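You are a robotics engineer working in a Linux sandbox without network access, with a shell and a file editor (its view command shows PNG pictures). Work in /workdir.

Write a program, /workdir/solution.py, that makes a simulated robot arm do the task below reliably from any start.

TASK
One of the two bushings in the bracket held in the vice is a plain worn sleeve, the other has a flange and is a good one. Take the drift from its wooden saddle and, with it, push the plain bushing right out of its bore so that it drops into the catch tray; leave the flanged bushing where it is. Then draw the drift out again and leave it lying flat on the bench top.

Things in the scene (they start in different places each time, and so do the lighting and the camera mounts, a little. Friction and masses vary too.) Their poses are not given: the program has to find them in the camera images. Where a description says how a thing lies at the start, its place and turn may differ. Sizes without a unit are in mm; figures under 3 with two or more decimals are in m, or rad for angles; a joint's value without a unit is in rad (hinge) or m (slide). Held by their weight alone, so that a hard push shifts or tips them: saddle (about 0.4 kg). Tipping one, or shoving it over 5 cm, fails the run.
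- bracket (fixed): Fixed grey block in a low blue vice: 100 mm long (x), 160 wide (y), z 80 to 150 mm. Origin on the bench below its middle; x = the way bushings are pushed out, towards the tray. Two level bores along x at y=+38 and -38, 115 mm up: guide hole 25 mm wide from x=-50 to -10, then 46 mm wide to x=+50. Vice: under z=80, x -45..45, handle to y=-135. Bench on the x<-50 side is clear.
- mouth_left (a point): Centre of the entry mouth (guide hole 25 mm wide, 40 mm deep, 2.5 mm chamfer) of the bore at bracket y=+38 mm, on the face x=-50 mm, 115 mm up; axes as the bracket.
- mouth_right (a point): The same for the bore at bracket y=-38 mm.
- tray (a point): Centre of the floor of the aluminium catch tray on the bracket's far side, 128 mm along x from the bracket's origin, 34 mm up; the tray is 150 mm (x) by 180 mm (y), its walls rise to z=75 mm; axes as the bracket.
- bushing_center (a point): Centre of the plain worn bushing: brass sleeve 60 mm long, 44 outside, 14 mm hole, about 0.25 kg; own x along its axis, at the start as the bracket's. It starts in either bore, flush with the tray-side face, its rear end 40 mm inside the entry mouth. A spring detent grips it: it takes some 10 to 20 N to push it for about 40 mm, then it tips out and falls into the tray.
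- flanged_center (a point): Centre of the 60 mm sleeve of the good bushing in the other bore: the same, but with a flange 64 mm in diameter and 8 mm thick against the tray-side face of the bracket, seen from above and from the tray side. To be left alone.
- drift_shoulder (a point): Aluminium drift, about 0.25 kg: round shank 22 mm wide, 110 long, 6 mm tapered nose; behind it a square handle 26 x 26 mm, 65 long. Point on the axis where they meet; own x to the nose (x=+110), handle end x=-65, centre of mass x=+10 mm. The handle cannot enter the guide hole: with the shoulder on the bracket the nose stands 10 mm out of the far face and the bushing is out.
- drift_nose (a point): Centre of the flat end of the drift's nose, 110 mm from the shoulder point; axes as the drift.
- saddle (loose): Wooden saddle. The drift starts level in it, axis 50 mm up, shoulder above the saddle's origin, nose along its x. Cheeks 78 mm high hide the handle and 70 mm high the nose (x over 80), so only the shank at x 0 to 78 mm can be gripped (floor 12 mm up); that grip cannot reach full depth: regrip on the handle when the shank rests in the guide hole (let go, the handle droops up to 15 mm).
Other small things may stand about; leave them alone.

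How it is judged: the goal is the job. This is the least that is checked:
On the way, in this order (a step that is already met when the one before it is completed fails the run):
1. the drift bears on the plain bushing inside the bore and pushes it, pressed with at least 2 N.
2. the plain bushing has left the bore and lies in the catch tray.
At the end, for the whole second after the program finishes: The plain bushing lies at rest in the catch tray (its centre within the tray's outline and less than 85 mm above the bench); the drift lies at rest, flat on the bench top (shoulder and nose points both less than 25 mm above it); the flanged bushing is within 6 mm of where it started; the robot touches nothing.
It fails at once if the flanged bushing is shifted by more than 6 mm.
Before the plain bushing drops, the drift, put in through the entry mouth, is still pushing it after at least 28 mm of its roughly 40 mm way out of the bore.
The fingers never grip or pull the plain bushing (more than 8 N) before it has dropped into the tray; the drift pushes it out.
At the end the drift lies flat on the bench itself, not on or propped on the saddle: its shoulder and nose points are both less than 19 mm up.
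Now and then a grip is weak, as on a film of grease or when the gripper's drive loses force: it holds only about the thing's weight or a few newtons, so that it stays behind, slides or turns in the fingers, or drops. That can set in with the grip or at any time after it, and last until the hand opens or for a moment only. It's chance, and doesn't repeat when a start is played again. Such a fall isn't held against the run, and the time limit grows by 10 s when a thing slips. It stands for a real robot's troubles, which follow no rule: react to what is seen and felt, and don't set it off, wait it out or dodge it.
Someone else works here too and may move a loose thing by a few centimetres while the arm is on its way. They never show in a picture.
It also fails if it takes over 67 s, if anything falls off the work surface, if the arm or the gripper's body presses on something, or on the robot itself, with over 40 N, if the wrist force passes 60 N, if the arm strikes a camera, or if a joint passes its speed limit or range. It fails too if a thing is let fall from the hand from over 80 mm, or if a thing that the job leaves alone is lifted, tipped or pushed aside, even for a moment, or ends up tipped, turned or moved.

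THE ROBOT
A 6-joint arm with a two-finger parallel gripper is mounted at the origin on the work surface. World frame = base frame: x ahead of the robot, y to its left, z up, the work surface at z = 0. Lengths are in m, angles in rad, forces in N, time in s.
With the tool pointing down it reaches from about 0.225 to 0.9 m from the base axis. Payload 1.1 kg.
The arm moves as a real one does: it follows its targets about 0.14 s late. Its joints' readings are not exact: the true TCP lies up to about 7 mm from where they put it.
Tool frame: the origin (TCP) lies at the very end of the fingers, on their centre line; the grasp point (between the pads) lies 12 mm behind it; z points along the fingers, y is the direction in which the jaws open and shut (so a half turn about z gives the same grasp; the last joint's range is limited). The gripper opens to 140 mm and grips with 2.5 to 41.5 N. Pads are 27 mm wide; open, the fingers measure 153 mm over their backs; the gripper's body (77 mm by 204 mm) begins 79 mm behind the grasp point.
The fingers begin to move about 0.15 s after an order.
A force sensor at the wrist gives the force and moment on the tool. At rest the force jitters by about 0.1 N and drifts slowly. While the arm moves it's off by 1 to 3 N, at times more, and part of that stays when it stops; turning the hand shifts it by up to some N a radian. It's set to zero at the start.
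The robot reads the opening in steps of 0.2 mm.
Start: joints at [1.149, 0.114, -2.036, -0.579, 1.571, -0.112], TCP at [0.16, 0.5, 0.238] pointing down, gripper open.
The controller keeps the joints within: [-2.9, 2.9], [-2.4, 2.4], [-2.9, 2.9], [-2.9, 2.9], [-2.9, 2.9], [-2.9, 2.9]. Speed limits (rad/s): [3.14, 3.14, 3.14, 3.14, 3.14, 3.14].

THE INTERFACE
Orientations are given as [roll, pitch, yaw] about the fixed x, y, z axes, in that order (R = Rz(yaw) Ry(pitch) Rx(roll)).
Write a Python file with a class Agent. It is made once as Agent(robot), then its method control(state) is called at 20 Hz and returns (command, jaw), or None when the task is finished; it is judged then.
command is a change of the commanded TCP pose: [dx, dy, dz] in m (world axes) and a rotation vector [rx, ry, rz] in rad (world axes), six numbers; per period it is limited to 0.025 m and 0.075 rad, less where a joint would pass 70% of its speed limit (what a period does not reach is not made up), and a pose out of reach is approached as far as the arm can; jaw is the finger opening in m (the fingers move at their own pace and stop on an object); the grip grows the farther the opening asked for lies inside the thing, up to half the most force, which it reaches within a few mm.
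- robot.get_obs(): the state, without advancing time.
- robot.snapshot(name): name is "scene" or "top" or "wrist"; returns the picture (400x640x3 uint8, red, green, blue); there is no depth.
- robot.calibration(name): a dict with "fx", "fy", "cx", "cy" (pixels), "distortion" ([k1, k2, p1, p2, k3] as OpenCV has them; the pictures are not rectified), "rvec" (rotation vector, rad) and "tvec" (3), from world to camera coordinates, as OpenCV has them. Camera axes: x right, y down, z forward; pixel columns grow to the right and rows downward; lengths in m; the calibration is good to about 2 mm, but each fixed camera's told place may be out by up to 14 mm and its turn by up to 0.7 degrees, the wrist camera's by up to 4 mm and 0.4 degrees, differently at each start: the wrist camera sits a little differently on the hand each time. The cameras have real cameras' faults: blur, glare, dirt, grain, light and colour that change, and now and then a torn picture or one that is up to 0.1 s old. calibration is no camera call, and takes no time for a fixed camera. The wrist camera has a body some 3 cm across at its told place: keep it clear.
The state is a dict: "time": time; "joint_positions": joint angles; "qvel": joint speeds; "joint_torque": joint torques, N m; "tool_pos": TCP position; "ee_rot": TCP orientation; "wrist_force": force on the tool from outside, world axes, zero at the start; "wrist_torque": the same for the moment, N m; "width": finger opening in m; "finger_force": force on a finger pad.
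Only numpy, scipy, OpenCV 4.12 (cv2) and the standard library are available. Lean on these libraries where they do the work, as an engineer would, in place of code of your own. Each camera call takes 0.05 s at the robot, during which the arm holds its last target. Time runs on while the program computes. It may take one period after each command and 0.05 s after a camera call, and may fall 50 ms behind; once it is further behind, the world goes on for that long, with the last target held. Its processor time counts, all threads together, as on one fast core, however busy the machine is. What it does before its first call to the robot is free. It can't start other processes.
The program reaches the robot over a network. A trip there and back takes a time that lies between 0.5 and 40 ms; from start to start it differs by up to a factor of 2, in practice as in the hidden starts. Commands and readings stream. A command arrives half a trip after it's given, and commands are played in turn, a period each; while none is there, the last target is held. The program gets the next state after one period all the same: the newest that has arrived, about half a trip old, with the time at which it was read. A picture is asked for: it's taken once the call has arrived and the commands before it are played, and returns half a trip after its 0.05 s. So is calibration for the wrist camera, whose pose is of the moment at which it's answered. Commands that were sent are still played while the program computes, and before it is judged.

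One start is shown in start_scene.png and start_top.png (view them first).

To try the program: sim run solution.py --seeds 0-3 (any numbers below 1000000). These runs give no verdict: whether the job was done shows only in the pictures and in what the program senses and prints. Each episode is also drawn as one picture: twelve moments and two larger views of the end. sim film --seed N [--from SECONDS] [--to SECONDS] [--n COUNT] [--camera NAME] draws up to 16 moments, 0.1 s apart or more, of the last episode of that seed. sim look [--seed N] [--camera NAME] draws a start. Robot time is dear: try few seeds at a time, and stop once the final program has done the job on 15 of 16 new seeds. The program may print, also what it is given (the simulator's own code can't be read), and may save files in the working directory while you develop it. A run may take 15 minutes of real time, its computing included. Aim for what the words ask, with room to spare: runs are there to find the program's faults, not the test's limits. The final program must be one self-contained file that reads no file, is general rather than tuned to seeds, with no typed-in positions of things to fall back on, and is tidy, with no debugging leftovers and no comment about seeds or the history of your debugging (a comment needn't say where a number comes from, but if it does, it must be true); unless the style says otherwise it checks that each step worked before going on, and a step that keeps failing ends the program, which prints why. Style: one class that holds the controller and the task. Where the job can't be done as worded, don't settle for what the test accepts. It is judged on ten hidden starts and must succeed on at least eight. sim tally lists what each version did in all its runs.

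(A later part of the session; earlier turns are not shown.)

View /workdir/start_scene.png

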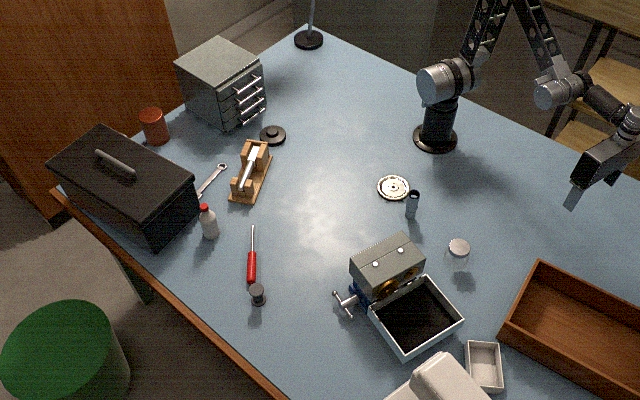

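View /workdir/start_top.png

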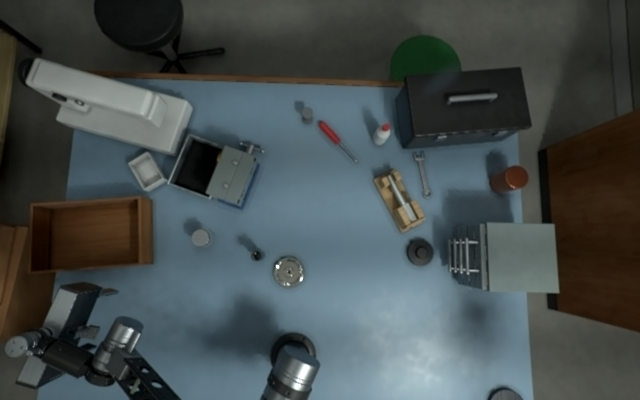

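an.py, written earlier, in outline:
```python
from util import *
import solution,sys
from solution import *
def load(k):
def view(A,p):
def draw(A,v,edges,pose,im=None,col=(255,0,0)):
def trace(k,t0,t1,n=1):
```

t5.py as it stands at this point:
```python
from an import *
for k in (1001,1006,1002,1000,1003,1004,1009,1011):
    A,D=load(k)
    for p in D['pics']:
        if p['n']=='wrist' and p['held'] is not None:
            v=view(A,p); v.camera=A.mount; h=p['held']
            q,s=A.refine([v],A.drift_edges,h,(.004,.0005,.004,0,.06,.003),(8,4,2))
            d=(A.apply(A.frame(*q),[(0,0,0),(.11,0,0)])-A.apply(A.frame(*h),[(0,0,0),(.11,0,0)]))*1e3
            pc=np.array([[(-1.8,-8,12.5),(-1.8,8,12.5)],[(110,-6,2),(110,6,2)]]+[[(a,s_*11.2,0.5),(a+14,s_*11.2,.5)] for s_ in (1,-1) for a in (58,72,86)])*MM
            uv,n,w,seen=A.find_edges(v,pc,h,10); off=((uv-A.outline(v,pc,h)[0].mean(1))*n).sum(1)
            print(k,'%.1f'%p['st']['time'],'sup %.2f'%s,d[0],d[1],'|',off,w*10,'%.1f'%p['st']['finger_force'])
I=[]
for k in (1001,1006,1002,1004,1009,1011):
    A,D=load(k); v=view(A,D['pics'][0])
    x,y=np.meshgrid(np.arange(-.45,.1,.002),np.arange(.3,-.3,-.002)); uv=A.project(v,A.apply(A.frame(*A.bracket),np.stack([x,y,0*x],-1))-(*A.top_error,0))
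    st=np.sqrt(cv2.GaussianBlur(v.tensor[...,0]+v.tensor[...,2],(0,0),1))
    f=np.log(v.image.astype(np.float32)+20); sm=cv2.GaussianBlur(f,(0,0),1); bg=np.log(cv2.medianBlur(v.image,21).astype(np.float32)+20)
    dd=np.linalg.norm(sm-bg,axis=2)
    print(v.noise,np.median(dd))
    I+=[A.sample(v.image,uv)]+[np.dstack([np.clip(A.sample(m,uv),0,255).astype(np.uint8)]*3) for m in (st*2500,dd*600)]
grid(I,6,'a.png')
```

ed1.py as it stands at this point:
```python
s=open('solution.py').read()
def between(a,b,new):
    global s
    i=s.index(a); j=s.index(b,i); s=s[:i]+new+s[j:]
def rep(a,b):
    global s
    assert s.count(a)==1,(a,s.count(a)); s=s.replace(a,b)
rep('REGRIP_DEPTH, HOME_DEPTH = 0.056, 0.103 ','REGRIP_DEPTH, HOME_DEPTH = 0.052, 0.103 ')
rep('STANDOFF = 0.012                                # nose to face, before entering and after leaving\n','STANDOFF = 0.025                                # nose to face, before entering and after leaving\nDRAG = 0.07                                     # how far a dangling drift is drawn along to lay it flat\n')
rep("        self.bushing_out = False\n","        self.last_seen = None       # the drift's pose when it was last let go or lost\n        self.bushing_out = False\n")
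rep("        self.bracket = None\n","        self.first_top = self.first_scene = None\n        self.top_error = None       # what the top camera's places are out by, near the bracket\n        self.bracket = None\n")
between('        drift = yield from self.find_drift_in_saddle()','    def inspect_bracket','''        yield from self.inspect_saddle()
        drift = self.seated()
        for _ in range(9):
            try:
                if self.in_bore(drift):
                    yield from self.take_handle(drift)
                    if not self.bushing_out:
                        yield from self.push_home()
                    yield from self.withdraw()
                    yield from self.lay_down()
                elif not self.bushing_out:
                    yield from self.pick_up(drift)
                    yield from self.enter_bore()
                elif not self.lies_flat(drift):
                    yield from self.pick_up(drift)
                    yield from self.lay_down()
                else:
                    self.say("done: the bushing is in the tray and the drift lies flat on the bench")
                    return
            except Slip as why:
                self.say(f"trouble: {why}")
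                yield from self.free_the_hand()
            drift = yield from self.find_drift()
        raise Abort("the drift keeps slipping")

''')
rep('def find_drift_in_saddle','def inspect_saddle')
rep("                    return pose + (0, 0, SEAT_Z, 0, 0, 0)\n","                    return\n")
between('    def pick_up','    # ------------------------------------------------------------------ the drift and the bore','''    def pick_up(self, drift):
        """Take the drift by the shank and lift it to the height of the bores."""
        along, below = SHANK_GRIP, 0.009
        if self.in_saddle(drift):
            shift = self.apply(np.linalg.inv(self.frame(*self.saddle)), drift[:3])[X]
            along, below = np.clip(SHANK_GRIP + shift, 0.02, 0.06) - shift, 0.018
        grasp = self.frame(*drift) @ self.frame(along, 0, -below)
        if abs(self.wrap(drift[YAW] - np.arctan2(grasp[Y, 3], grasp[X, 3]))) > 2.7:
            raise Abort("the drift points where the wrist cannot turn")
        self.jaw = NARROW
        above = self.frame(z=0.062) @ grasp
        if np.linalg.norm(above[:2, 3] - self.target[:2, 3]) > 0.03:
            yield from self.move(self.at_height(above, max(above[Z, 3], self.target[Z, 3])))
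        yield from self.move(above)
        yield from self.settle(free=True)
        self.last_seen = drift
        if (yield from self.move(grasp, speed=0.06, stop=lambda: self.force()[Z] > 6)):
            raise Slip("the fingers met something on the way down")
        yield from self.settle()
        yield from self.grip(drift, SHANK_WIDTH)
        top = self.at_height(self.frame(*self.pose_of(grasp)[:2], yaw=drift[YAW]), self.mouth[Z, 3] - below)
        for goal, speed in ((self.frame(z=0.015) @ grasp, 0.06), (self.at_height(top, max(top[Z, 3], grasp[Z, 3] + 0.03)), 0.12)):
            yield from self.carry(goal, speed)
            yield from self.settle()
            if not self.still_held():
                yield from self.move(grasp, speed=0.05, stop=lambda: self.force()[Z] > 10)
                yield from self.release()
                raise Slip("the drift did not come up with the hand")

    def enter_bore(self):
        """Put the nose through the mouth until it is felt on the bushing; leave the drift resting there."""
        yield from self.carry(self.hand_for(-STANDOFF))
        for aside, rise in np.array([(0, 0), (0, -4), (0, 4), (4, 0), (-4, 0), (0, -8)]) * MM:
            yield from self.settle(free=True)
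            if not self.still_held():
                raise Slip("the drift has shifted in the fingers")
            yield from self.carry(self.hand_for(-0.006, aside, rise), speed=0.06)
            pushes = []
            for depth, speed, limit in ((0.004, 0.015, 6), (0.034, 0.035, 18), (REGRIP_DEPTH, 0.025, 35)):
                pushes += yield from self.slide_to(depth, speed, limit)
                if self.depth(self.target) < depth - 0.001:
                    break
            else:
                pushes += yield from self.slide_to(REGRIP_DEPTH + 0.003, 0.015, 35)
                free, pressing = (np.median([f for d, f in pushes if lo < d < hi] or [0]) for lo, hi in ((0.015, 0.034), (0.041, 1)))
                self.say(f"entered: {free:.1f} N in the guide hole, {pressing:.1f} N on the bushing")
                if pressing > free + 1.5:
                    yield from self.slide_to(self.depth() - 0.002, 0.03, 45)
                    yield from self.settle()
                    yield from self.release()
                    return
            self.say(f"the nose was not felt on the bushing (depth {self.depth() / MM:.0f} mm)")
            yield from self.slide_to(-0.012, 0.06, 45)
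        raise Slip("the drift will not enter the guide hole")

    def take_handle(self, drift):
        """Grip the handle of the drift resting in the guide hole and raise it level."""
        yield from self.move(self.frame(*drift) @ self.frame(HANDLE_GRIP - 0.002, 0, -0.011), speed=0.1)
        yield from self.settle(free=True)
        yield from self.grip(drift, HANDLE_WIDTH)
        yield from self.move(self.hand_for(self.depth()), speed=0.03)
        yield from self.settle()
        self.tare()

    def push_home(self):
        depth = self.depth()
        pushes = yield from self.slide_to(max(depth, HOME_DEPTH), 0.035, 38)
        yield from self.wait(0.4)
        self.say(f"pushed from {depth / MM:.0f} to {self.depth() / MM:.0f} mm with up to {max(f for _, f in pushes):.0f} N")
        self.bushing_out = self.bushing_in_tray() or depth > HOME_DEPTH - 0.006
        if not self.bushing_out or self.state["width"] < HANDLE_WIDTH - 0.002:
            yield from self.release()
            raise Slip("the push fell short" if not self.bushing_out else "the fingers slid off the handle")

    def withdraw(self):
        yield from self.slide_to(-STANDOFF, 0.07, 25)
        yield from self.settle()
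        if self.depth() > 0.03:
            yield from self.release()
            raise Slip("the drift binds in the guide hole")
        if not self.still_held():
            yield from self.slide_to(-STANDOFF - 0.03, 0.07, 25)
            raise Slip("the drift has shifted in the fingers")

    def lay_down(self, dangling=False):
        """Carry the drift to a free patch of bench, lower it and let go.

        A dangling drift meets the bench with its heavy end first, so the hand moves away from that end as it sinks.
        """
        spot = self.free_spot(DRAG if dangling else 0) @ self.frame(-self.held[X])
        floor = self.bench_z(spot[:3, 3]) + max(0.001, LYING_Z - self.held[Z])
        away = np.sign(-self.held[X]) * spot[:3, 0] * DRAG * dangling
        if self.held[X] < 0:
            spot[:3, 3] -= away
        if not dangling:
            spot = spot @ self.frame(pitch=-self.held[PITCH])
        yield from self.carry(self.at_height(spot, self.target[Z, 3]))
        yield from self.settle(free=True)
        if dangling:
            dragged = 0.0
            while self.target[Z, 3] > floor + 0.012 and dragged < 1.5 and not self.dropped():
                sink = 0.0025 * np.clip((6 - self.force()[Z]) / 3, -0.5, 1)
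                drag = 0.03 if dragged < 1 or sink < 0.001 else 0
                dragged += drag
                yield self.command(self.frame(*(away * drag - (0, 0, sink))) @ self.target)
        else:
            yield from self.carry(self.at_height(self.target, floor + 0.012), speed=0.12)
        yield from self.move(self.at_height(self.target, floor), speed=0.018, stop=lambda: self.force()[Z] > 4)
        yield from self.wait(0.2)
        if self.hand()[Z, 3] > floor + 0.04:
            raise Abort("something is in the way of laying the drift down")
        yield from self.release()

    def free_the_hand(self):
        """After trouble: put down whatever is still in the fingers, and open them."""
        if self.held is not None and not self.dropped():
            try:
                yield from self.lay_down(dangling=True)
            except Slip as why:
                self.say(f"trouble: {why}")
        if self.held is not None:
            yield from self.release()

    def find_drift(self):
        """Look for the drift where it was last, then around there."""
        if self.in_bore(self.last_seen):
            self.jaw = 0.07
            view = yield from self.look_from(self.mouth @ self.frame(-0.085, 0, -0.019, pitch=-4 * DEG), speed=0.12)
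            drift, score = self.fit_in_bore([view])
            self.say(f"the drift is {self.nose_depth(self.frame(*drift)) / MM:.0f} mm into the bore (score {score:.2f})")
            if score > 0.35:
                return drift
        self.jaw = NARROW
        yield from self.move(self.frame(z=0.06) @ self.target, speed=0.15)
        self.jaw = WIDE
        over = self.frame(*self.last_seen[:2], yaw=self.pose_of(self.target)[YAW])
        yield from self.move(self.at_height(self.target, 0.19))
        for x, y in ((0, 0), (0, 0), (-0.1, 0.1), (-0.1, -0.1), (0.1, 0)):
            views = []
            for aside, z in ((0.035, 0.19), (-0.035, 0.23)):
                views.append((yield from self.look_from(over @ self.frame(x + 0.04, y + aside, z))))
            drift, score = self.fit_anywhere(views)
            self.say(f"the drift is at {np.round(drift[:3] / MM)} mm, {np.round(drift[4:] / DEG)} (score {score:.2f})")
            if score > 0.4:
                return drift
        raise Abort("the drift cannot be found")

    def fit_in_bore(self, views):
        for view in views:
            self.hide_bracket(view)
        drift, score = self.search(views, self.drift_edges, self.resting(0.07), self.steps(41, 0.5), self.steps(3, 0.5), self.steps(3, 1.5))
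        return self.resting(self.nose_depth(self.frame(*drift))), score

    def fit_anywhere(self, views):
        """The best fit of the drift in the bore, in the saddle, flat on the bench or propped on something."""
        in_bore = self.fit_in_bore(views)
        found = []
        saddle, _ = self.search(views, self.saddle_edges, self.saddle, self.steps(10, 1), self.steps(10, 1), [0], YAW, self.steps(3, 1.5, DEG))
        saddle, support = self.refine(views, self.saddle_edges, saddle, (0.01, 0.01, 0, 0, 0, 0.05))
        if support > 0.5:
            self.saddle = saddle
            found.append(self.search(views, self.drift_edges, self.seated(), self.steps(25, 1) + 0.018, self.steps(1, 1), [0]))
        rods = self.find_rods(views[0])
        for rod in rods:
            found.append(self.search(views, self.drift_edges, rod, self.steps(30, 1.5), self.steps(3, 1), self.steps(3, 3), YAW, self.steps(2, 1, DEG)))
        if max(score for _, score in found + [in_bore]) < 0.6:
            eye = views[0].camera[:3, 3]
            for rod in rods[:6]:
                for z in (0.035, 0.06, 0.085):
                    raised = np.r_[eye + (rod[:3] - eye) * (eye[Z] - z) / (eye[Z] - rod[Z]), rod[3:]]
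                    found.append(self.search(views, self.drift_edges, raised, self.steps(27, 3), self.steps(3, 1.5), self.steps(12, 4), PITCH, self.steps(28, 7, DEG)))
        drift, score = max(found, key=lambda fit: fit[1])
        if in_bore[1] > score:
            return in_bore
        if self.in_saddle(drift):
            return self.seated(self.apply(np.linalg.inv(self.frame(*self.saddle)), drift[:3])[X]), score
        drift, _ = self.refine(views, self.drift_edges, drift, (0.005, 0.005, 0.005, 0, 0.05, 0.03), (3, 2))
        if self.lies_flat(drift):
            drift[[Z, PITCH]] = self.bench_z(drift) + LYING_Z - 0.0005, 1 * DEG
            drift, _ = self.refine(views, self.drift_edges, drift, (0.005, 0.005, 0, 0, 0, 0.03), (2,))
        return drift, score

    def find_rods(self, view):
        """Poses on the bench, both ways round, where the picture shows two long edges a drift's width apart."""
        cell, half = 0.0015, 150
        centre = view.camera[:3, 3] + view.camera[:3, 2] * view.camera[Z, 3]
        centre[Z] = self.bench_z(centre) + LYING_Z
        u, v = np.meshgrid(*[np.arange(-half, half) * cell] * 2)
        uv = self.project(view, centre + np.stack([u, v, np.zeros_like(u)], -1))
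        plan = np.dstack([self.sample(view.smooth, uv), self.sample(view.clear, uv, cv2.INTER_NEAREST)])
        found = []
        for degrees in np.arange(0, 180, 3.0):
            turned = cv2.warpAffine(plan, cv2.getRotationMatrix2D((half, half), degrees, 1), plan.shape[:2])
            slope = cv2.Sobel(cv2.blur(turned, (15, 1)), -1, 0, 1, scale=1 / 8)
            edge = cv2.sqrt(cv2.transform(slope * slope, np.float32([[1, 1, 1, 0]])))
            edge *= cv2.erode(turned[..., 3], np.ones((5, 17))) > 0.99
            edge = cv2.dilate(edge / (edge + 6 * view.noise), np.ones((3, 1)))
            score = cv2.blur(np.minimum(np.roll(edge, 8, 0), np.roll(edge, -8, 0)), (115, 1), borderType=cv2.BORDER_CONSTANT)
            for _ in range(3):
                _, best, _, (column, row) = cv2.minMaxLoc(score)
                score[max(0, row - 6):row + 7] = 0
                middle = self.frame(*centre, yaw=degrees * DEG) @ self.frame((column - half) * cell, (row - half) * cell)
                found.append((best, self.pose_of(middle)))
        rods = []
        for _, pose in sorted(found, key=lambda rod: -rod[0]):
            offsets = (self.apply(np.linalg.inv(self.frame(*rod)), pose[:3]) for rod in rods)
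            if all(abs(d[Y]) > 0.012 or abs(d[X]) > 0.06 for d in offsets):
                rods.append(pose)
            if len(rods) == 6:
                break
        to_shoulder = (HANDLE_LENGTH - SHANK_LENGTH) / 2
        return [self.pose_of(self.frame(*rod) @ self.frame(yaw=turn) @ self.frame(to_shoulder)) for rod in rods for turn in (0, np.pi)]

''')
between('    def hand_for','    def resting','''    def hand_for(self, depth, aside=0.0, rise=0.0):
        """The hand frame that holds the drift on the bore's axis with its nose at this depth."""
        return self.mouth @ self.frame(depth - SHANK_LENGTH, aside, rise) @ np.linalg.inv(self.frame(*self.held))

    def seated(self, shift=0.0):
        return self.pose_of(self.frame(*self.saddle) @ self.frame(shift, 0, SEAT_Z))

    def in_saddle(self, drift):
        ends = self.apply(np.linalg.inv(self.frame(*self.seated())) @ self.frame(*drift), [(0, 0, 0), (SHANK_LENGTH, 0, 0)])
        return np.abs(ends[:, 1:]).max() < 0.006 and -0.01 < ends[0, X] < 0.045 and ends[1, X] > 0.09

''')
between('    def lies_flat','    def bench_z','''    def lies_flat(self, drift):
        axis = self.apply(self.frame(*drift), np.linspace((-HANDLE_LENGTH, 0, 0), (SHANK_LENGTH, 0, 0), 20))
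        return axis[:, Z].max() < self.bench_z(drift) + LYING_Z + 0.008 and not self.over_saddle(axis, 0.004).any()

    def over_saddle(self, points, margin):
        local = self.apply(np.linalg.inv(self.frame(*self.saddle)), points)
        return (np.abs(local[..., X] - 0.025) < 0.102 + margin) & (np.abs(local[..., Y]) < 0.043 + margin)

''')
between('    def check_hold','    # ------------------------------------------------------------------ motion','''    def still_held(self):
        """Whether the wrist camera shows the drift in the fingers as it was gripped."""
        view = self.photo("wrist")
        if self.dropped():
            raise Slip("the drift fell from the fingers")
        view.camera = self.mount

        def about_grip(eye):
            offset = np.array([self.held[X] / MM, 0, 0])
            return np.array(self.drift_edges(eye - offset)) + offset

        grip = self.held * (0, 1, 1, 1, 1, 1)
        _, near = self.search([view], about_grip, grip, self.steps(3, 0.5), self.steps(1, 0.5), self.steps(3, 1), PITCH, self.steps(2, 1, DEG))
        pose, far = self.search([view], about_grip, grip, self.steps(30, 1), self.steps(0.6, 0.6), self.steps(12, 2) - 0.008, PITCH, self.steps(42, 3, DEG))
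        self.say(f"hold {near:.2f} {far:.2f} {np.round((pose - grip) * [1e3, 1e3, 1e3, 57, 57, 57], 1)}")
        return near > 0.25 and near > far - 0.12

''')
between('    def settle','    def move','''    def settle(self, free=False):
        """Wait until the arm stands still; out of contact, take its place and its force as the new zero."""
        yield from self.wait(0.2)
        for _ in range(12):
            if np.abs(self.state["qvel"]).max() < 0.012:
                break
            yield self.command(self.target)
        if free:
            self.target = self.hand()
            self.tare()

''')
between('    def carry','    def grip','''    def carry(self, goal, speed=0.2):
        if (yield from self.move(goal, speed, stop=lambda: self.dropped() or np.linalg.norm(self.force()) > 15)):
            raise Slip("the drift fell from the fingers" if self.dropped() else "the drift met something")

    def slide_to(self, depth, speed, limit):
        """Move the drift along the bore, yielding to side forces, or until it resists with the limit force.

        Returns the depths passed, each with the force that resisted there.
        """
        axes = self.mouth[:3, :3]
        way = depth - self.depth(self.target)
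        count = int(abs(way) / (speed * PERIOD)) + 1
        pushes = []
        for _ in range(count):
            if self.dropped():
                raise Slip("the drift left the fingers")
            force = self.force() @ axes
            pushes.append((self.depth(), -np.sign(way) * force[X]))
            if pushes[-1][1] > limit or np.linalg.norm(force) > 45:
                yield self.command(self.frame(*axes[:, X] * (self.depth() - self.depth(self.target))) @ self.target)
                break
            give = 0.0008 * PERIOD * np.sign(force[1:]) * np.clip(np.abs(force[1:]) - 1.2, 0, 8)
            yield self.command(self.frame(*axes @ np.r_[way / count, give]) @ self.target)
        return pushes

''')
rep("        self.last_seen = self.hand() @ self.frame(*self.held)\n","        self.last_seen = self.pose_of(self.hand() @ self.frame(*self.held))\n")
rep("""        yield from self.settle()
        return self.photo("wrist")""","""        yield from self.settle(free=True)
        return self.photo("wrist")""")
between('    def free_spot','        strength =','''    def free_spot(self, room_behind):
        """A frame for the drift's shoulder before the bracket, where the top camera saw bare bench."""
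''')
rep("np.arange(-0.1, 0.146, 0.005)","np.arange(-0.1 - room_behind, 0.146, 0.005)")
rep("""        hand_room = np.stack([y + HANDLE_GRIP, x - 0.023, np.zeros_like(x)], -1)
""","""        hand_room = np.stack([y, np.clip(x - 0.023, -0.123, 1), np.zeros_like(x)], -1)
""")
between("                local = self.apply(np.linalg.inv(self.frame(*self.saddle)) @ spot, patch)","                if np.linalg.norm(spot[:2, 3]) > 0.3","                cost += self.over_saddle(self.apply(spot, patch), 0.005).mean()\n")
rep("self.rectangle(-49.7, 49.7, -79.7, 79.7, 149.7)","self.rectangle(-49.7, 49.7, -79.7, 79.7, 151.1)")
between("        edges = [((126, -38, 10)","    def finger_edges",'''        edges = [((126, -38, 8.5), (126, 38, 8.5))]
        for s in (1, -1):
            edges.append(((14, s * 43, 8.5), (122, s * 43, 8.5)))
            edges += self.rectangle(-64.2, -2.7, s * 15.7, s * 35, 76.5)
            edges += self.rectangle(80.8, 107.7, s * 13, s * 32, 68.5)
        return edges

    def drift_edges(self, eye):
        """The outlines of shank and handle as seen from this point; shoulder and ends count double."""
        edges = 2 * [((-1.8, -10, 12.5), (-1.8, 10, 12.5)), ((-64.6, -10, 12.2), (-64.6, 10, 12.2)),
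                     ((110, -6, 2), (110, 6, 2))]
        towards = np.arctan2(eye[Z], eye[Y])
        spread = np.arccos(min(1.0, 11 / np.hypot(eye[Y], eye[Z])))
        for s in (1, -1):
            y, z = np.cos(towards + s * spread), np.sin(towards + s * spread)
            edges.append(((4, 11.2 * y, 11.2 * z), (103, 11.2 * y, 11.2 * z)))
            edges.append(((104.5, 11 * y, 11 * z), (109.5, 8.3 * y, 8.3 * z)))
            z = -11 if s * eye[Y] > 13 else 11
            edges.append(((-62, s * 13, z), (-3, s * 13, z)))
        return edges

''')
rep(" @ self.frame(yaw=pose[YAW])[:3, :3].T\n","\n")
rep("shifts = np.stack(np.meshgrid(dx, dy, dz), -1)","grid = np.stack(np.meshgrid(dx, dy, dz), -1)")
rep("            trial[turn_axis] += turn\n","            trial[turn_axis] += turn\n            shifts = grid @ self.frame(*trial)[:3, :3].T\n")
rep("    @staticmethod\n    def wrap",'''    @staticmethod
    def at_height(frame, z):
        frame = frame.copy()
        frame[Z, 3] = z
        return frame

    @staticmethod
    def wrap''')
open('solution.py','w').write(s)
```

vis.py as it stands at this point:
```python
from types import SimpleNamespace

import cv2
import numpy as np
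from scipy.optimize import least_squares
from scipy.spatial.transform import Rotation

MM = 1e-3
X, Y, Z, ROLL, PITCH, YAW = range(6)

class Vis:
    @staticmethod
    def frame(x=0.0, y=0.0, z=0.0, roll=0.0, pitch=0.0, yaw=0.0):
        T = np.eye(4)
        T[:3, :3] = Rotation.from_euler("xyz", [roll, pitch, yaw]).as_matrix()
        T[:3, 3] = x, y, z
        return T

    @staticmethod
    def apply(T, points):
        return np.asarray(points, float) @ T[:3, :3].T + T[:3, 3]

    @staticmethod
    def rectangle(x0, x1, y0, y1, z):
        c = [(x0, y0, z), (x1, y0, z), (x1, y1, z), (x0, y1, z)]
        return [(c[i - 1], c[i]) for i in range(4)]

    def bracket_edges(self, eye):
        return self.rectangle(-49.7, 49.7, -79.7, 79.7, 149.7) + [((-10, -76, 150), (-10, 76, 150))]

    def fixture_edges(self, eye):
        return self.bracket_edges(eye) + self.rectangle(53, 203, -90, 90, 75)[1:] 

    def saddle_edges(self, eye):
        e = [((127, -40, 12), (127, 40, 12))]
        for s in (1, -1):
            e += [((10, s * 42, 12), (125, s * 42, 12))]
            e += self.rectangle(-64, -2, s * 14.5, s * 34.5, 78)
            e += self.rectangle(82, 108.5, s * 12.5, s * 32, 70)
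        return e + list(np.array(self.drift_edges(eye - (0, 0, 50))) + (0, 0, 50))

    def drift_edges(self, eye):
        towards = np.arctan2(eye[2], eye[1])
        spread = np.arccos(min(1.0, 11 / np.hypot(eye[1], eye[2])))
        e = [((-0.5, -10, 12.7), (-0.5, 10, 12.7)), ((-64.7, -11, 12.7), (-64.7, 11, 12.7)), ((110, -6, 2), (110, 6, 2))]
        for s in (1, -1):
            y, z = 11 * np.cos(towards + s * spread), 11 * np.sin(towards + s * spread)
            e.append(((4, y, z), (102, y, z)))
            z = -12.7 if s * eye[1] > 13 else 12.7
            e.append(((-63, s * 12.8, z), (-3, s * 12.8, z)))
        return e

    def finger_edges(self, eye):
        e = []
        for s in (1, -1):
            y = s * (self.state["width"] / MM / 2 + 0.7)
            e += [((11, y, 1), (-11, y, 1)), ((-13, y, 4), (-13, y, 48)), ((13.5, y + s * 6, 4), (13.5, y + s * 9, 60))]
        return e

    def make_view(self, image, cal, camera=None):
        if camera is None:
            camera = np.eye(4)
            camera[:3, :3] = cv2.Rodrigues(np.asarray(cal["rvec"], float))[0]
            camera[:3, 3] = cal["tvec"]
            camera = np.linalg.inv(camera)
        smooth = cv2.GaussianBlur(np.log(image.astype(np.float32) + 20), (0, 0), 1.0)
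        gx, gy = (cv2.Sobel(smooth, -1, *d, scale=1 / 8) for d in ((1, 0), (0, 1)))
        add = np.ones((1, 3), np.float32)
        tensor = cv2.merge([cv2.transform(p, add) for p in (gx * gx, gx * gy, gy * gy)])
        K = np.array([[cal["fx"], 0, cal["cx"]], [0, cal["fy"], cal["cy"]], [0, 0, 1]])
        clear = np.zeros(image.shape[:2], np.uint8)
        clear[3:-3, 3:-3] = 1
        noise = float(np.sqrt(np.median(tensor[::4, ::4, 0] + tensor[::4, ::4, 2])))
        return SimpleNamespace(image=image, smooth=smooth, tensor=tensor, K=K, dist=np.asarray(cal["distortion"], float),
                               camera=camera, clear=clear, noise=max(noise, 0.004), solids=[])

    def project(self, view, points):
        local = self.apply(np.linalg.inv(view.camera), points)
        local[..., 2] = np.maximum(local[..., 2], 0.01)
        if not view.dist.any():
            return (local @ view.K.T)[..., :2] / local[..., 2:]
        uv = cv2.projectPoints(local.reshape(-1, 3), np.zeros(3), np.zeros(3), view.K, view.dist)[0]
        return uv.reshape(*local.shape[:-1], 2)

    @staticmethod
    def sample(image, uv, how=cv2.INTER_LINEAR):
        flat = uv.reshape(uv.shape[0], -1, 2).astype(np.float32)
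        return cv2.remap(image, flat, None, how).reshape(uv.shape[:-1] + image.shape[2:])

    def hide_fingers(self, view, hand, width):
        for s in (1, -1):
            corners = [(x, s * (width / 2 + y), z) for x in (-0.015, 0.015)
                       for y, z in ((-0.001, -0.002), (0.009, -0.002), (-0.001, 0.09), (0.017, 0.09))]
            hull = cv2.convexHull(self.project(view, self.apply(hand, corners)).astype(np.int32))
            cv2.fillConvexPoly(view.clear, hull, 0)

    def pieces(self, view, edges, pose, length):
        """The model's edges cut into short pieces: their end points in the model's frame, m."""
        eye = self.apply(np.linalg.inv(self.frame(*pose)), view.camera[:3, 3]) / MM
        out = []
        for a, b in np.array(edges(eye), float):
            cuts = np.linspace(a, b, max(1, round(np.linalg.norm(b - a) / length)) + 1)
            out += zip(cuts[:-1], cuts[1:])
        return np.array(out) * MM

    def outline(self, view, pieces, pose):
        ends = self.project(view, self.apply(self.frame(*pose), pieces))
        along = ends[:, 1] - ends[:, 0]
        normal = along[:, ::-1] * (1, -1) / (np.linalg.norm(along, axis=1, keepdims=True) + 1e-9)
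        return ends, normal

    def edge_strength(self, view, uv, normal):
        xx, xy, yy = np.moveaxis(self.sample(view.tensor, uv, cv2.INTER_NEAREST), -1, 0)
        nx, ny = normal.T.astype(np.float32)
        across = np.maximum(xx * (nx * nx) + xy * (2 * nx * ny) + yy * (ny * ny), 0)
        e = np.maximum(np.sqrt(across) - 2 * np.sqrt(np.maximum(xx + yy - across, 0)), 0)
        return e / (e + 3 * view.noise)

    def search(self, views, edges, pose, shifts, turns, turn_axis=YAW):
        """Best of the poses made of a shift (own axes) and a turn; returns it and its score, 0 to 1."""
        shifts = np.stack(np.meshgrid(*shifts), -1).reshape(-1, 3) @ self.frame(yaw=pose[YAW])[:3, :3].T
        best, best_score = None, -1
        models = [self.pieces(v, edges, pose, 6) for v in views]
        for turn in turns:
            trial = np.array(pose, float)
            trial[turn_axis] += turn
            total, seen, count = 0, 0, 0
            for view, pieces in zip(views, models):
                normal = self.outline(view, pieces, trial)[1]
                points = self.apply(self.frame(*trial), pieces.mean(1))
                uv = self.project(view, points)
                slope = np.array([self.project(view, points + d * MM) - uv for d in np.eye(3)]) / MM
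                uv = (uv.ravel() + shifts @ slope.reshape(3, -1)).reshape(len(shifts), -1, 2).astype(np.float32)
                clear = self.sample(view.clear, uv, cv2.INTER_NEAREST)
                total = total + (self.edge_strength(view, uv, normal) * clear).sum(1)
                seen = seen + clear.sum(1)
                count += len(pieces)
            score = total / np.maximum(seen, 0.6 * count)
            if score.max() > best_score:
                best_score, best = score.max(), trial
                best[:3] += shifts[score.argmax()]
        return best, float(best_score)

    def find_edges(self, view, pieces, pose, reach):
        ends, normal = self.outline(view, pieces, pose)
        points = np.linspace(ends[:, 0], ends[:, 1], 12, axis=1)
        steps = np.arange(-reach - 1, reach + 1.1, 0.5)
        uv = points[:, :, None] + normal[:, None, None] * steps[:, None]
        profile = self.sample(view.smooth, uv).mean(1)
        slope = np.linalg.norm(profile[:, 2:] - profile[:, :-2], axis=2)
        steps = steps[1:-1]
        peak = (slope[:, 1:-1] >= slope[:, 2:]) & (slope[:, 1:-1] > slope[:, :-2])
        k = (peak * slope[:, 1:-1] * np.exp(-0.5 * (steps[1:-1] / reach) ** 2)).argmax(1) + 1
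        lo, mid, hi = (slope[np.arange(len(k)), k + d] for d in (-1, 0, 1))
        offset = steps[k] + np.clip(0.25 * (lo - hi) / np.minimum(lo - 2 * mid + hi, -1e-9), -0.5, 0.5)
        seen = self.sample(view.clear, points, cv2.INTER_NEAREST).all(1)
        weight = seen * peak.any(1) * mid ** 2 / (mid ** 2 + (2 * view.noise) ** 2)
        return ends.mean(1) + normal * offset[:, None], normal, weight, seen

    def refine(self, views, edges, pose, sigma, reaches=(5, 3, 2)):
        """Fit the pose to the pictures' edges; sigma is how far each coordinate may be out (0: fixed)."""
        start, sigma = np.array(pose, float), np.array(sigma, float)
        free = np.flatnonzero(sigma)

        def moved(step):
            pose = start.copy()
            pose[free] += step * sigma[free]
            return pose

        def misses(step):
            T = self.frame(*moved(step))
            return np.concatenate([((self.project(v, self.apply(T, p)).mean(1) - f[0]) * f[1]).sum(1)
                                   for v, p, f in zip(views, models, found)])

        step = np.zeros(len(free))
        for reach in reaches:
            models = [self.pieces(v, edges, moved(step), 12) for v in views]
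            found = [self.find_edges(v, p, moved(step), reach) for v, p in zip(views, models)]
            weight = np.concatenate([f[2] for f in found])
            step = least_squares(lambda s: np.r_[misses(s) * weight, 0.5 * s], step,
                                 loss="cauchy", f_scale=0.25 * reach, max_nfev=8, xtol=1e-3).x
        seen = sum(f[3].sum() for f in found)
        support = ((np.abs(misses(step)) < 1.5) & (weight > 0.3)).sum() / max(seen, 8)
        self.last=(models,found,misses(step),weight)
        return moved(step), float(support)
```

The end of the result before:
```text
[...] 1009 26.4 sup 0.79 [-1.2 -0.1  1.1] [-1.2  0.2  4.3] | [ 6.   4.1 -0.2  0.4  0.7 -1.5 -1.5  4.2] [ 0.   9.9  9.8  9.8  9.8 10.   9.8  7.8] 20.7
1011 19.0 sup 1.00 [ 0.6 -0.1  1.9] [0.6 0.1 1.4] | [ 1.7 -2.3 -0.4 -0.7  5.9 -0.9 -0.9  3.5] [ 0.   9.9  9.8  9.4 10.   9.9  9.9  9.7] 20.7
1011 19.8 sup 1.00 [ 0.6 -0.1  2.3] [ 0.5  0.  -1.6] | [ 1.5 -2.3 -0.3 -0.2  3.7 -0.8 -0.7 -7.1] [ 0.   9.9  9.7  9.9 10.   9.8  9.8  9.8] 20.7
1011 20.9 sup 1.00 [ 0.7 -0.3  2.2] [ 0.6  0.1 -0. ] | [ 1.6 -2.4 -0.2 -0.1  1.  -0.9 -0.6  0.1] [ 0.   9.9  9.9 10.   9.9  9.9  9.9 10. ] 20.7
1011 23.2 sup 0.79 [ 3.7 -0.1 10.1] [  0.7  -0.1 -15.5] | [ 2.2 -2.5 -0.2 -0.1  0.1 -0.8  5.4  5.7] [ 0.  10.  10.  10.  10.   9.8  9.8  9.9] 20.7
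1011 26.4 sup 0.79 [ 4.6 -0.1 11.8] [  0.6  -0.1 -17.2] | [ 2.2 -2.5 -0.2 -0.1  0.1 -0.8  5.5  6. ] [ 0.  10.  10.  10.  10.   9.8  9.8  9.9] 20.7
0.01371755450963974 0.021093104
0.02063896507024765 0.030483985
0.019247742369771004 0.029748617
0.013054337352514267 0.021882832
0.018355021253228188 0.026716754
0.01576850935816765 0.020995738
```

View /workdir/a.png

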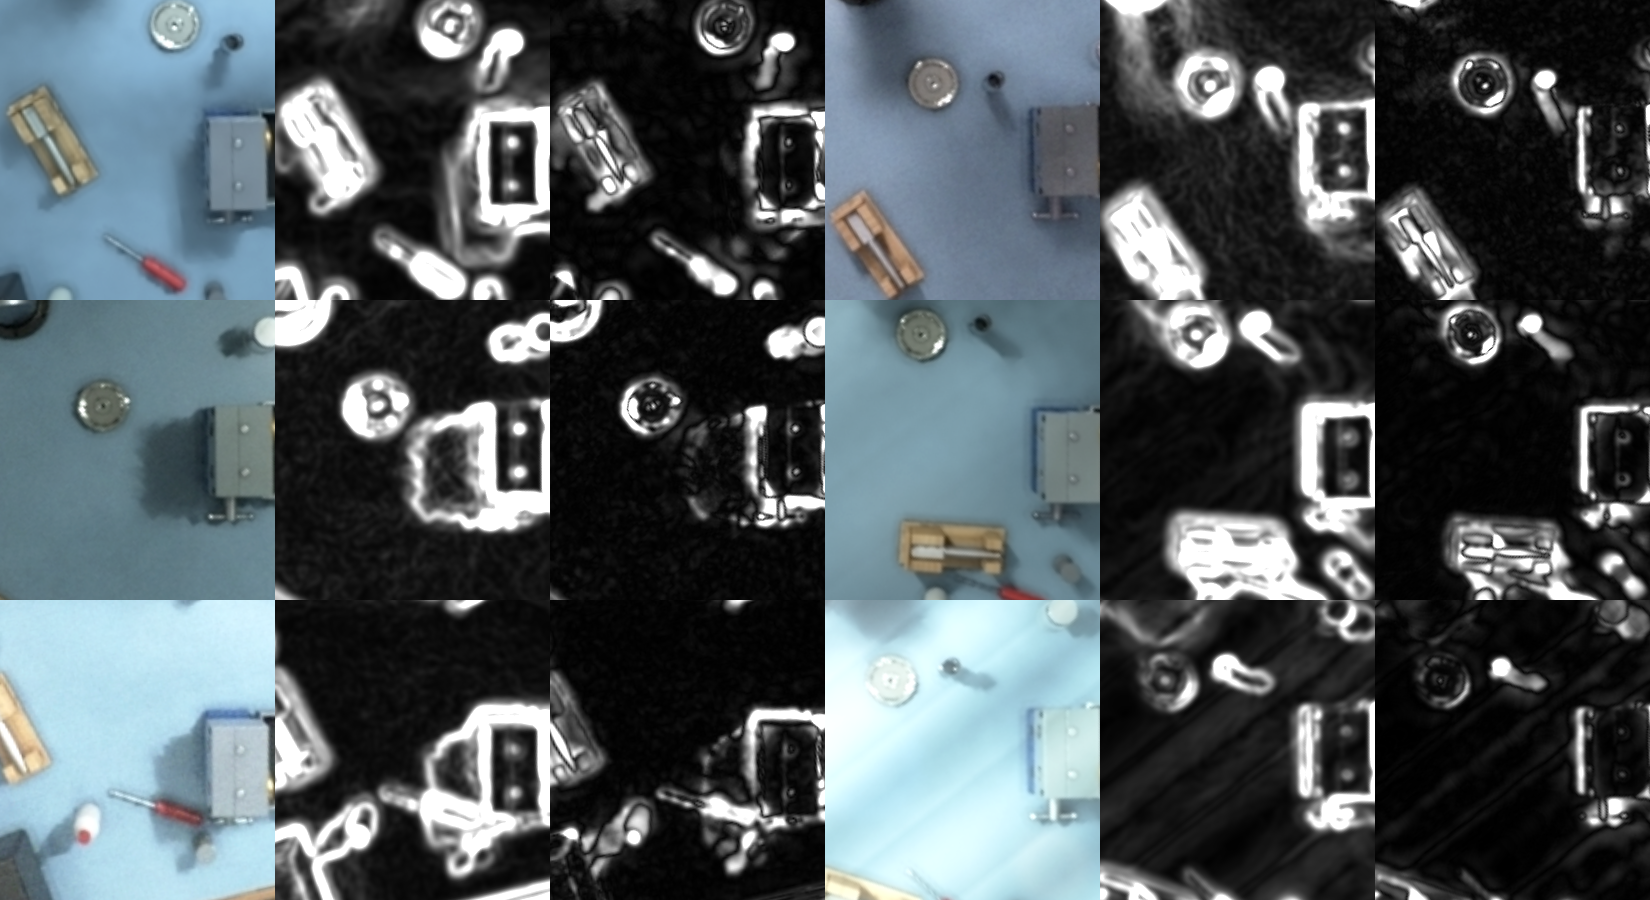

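```bash
cd /workdir; cat > ed2.py <<'E'
exec(open('ed1.py').read().split("rep('REGRIP")[0])
between('    def still_held','    # ------------------------------------------------------------------ motion','''    def hand_view(self):
        view = self.photo("wrist")
        if self.dropped():
            raise Slip("the drift fell from the fingers")
        view.camera = self.mount
        return view

    def still_held(self, view):
        """Whether the grip is firm and the shoulder and the shank's outlines show where they were gripped."""
        start = 0.058 if self.held[X] < 0 else 0.006
        outlines = [[(x, s * 0.0112, 0), (x + 0.014, s * 0.0112, 0)] for s in (1, -1) for x in start + np.arange(3) * 0.014]
        shoulder = [[(-0.0018, -0.008, 0.0125), (-0.0018, 0.003, 0.0125)]]
        shares = []
        for pieces, near, far in ((shoulder, 8, 32), (outlines, 3.5, 10)):
            uv, steps, slope, peak = self.profiles(view, np.array(pieces), self.held, far)
            peak = peak & (uv[..., 1].max(1) < BODY_ROW)
            slope = slope * peak
            shares.append(slope[:, np.abs(steps) <= near].max(1) / (slope.max(1) + 1e-6))
        self.say(f"hold {np.round(np.concatenate(shares), 2)} {self.state['finger_force']:.1f}")
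        return not self.weak() and shares[0][0] > 0.3 and np.median(shares[1].reshape(2, 3), axis=1).min() > 0.25

''')
between('    def find_edges','        k = (peak','''    def profiles(self, view, pieces, pose, reach):
        """Colour slope across each piece, averaged along it: (pixels, offsets, slopes, which are peaks)."""
        ends, normal = self.outline(view, pieces, pose)
        steps = np.arange(-reach - 1, reach + 1.1, 0.5)
        uv = np.linspace(ends[:, 0], ends[:, 1], 12, axis=1)[:, :, None] + normal[:, None, None] * steps[:, None]
        colour = self.sample(view.smooth, uv).mean(1)
        slope = np.linalg.norm(colour[:, 2:] - colour[:, :-2], axis=2)
        peak = np.zeros(slope.shape, bool)
        peak[:, 1:-1] = (slope[:, 1:-1] >= slope[:, 2:]) & (slope[:, 1:-1] > slope[:, :-2])
        return uv[:, :, 1:-1], steps[1:-1], slope, peak

    def find_edges(self, view, pieces, pose, reach):
        """For each piece: the edge point near it, the piece's normal, a weight, and whether it is in view."""
        ends, normal = self.outline(view, pieces, pose)
        uv, steps, slope, peak = self.profiles(view, pieces, pose, reach)
''')
rep("k = (peak * slope[:, 1:-1] * np.exp(-0.5 * (steps[1:-1] / reach) ** 2)).argmax(1) + 1","k = (peak * slope * np.exp(-0.5 * (steps / reach) ** 2))[:, 1:-1].argmax(1) + 1")
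rep("self.sample(view.clear, points, cv2.INTER_NEAREST).all(1)","self.sample(view.clear, uv[:, :, len(steps) // 2], cv2.INTER_NEAREST).all(1)")
rep("WIDE, NARROW, SHUT = 0.140, 0.054, 0.0\n","WIDE, NARROW, SHUT = 0.140, 0.054, 0.0\nFIRM_GRIP = 17.0                                # N on a pad; a sound grip gives about 21\nBODY_ROW = 380                                  # below this row the wrist camera may see the gripper's body\n")
rep("    def carry(",'''    def weak(self):
        return self.state["finger_force"] < FIRM_GRIP

    def carry(''')
s=s.replace("self.still_held():","self.still_held(self.hand_view()):")
between("        for aside, rise in np.array","            yield from self.carry(self.hand_for(-0.006","""        for attempt, (aside, rise) in enumerate(np.array([(0, 0), (0, -4), (0, 4), (4, 0), (-4, 0)]) * MM):
            yield from self.settle(free=True)
            view = self.hand_view()
            if not self.still_held(view):
                raise Slip("the drift has shifted in the fingers")
            if attempt == 1:
                seen, support = self.refine([view], self.drift_edges, self.held, (0.004, 0.0005, 0.004, 0, 0.06, 0.003), (8, 4, 2))
                lifted = seen[Z] - self.held[Z] - SHANK_LENGTH * (seen[PITCH] - self.held[PITCH])
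                if support > 0.75 and lifted > 0.007:
                    self.held, rise = seen, 0.0
""")
between("    def withdraw","    def lay_down",'''    def withdraw(self):
        yield from self.slide_to(min(self.depth(), 0.045), 0.08, 25)
        if self.weak() or self.depth(self.target) > 0.046:
            yield from self.settle()
            yield from self.release()
            raise Slip("the grip is too weak to draw the drift out, or it binds")
        yield from self.slide_to(-STANDOFF, 0.08, 25)
        yield from self.settle()
        if not self.still_held(self.hand_view()) or self.depth() > -0.01:
            yield from self.slide_to(-STANDOFF - 0.035, 0.07, 25)
            raise Slip("the drift has shifted in the fingers")

''')
between("    def free_spot","    # ------------------------------------------------------------------ edge models",'''    def free_spot(self, room_behind):
        """A frame for the drift's shoulder before the bracket, as far as may be from what the top camera saw."""
        top, cell = self.first_top, 0.005
        stands_out = np.linalg.norm(top.smooth - np.log(cv2.medianBlur(top.image, 21).astype(np.float32) + 20), axis=2)
        x, y = np.meshgrid(np.arange(-0.55, -0.075, cell), np.arange(-0.3, 0.3, cell))
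        points = self.apply(self.frame(*self.bracket), np.stack([x, y, np.zeros_like(x)], -1))
        clutter = self.sample(stands_out, self.project(top, points - (*self.top_error, 0)))
        clutter = np.clip(clutter - 0.03 - 2 * np.median(clutter), 0, 0.05) / 0.05
        clutter = np.maximum(clutter, self.over_saddle(points, 0.005))
        options = []
        for back in np.arange(0.195, 0.29, 0.015):
            along = np.maximum(np.maximum(x + back - SHANK_LENGTH, -x - back - HANDLE_LENGTH - room_behind), 0)
            for aside in np.arange(-0.14, 0.141, 0.01):
                spot = self.frame(*self.bracket) @ self.frame(-back, aside)
                gap = np.hypot(along, np.maximum(np.abs(y - aside) - NARROW / 2 - 0.008, 0))
                cost = np.sum(clutter * np.exp(-gap / 0.012)) + 10 * np.linalg.norm(spot[:2, 3] - self.target[:2, 3])
                if np.linalg.norm(self.apply(spot, (HANDLE_GRIP - room_behind, 0, 0))) > 0.27:
                    options.append((cost, spot))
        return min(options, key=lambda option: option[0])[1]

''')
open('solution.py','w').write(s)
E
python3 ed2.py; cat > t5.py <<'E'
from an import *
import time
for k in (1001,1006,1002,1000,1003,1004,1009,1011):
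    A,D=load(k)
    for p in D['pics']:
        if p['n']=='wrist' and p['held'] is not None:
            v=view(A,p); v.camera=A.mount; A.held=p['held']; A.say=lambda t:print(k,'%.1f'%p['st']['time'],t,end=' '); print(A.still_held(v))
I=[]
for k in (1001,1006,1002,1004,1009,1011,1000,1003):
    A,D=load(k); v=A.first_top=view(A,D['pics'][0]); im=v.image.copy(); A.target=A.mouth@A.frame(-.16)
    for r,c in((0,(255,0,0)),(.07,(255,255,0))):
        t=time.process_time(); sp=A.free_spot(r); t=time.process_time()-t
        cv2.polylines(im,[A.project(v,A.apply(sp,[(.11,.035,0),(.11,-.035,0),(-.065-r,-.035,0),(-.065-r,.035,0)])-(*A.top_error,0)).astype(np.int32)],True,c)
    I.append(im[60:330,150:480])
print(t); grid(I,4,'a.png')
f=pickle.load(open('d/f0.pkl','rb'))
def tri(a,b):
    P=[];u=[]
    for n,x in(('top',a),('scene',b)):
        c=f[n][1]; K=np.array([[c['fx'],0,c['cx']],[0,c['fy'],c['cy']],[0,0,1]]); u.append(cv2.undistortPoints(np.float64([[x]]),K,c['distortion'])[0].T); P.append(np.c_[cv2.Rodrigues(c['rvec'])[0],c['tvec']])
    X=cv2.triangulatePoints(*P,*u); return (X[:3,0]/X[3,0])*1e3
print('bottle',tri((365,123),(215,211)),'tube',tri((257,260),(409,190)),'jar',tri((195,231),(451,260)),'box',tri((412,116),(147,207)),tri((531,104),(130+20,150)),'cab',tri((491,222),(223,81)),tri((493,290),(265,56)))
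E
python3 t5.py
```

View /workdir/a.png

```text
1001 10.6 hold [1.  1.  1.  1.  1.  1.  0.5] 20.7 True
1001 11.6 hold [1.  1.  1.  0.8 1.  1.  1. ] 20.7 True
1001 13.4 hold [1. 1. 1. 1. 1. 1. 1.] 20.7 True
1001 16.1 hold [1. 1. 1. 1. 1. 1. 1.] 20.8 True
1001 18.9 hold [1.  1.  1.  1.  1.  0.  0.6] 20.7 True
1001 22.0 hold [0.1 1.  1.  1.  0.3 0.  0. ] 20.8 False
1001 25.6 hold [0.9 1.  0.8 0.9 0.8 0.2 1. ] 20.8 True
1001 37.0 hold [1. 1. 1. 1. 1. 1. 1.] 20.7 True
1001 38.3 hold [1. 1. 1. 1. 1. 1. 1.] 20.7 True
1001 39.6 hold [1. 1. 1. 1. 1. 1. 1.] 20.7 True
1001 50.3 hold [1. 1. 1. 1. 1. 1. 1.] 20.2 True
1006 10.1 hold [0.  0.8 0.8 1.  0.1 0.2 0.5] 13.8 False
1006 18.2 hold [1.  1.  1.  1.  1.  1.  0.7] 20.7 True
1006 19.2 hold [1. 1. 1. 1. 1. 1. 1.] 20.7 True
1006 21.2 hold [1. 1. 1. 1. 1. 1. 1.] 20.7 True
1006 23.9 hold [1. 1. 1. 1. 1. 1. 1.] 20.7 True
1006 26.8 hold [1.  1.  1.  1.  0.5 0.6 0.6] 20.7 True
1006 29.9 hold [0.1 1.  1.  1.  1.  0.2 0.7] 20.8 False
1006 33.5 hold [0.1 1.  0.2 0.9 0.1 0.6 0.9] 20.8 False
1006 45.3 hold [1.  0.2 1.  1.  1.  1.  1. ] 20.7 True
1006 46.6 hold [1.  0.6 1.  1.  1.  1.  1. ] 20.7 True
1006 47.9 hold [1. 1. 1. 1. 1. 1. 1.] 20.7 True
1006 58.6 hold [1.  0.4 1.  1.  1.  1.  1. ] 20.7 True
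1002 10.6 hold [0.1 1.  0.6 0.2 0.3 1.  1. ] 14.2 False
1002 18.7 hold [1.  1.  0.8 1.  1.  0.8 0.3] 20.7 True
1002 19.7 hold [1. 1. 1. 1. 1. 1. 1.] 20.7 True
1002 22.2 hold [1. 1. 1. 1. 1. 1. 1.] 20.7 True
1002 32.9 hold [1.  1.  1.  1.  0.7 0.4 1. ] 20.7 True
1000 10.6 hold [1.  1.  1.  1.  1.  1.  0.4] 20.8 True
1000 11.7 hold [1. 1. 1. 1. 1. 1. 1.] 20.8 True
1000 13.8 hold [1.  1.  0.6 0.3 1.  1.  1. ] 20.8 True
1000 24.5 hold [1. 1. 1. 1. 1. 1. 1.] 20.7 True
1003 10.9 hold [1.  1.  1.  1.  1.  1.  0.3] 20.7 True
1003 11.9 hold [1.  1.  1.  1.  1.  0.9 1. ] 20.7 True
1003 13.9 hold [1. 1. 1. 1. 1. 1. 1.] 20.7 True
1003 24.7 hold [1. 1. 1. 1. 1. 1. 1.] 20.7 True
1004 10.3 hold [1. 1. 1. 1. 1. 1. 1.] 20.7 True
1004 11.4 hold [1. 1. 1. 1. 1. 1. 1.] 20.7 True
1004 12.8 hold [1. 1. 1. 1. 1. 1. 1.] 20.7 True
1004 23.6 hold [1. 1. 1. 1. 1. 1. 1.] 20.6 True
1009 19.5 hold [1.  1.  1.  1.  1.  1.  0.2] 20.7 True
1009 20.3 hold [1.  1.  1.  0.8 1.  1.  1. ] 20.7 True
1009 21.3 hold [1.  1.  1.  0.9 1.  1.  1. ] 20.7 True
1009 23.2 hold [1. 1. 1. 1. 1. 1. 1.] 20.7 True
1009 26.4 hold [1.  1.  1.  1.  1.  1.  0.6] 20.7 True
1011 19.0 hold [1.  1.  1.  0.3 1.  1.  1. ] 20.7 True
1011 19.8 hold [1.  1.  1.  1.  0.9 1.  0.8] 20.7 True
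1011 20.9 hold [1. 1. 1. 1. 1. 1. 1.] 20.7 True
1011 23.2 hold [1.  1.  1.  1.  1.  0.8 0.6] 20.7 True
1011 26.4 hold [1.  1.  1.  1.  1.  0.8 0.6] 20.7 True
0.057380792000000014
bottle [ 755.3 -208.   147.7] tube [332.8 128.9 130.4] jar [424.9 335.4  95. ] box [ 832.  -405.6   50.7] [ 755.6 -636.9  181.7] cab [ 425.4 -550.6  202.8] [ 235.7 -550.   191.6]
```

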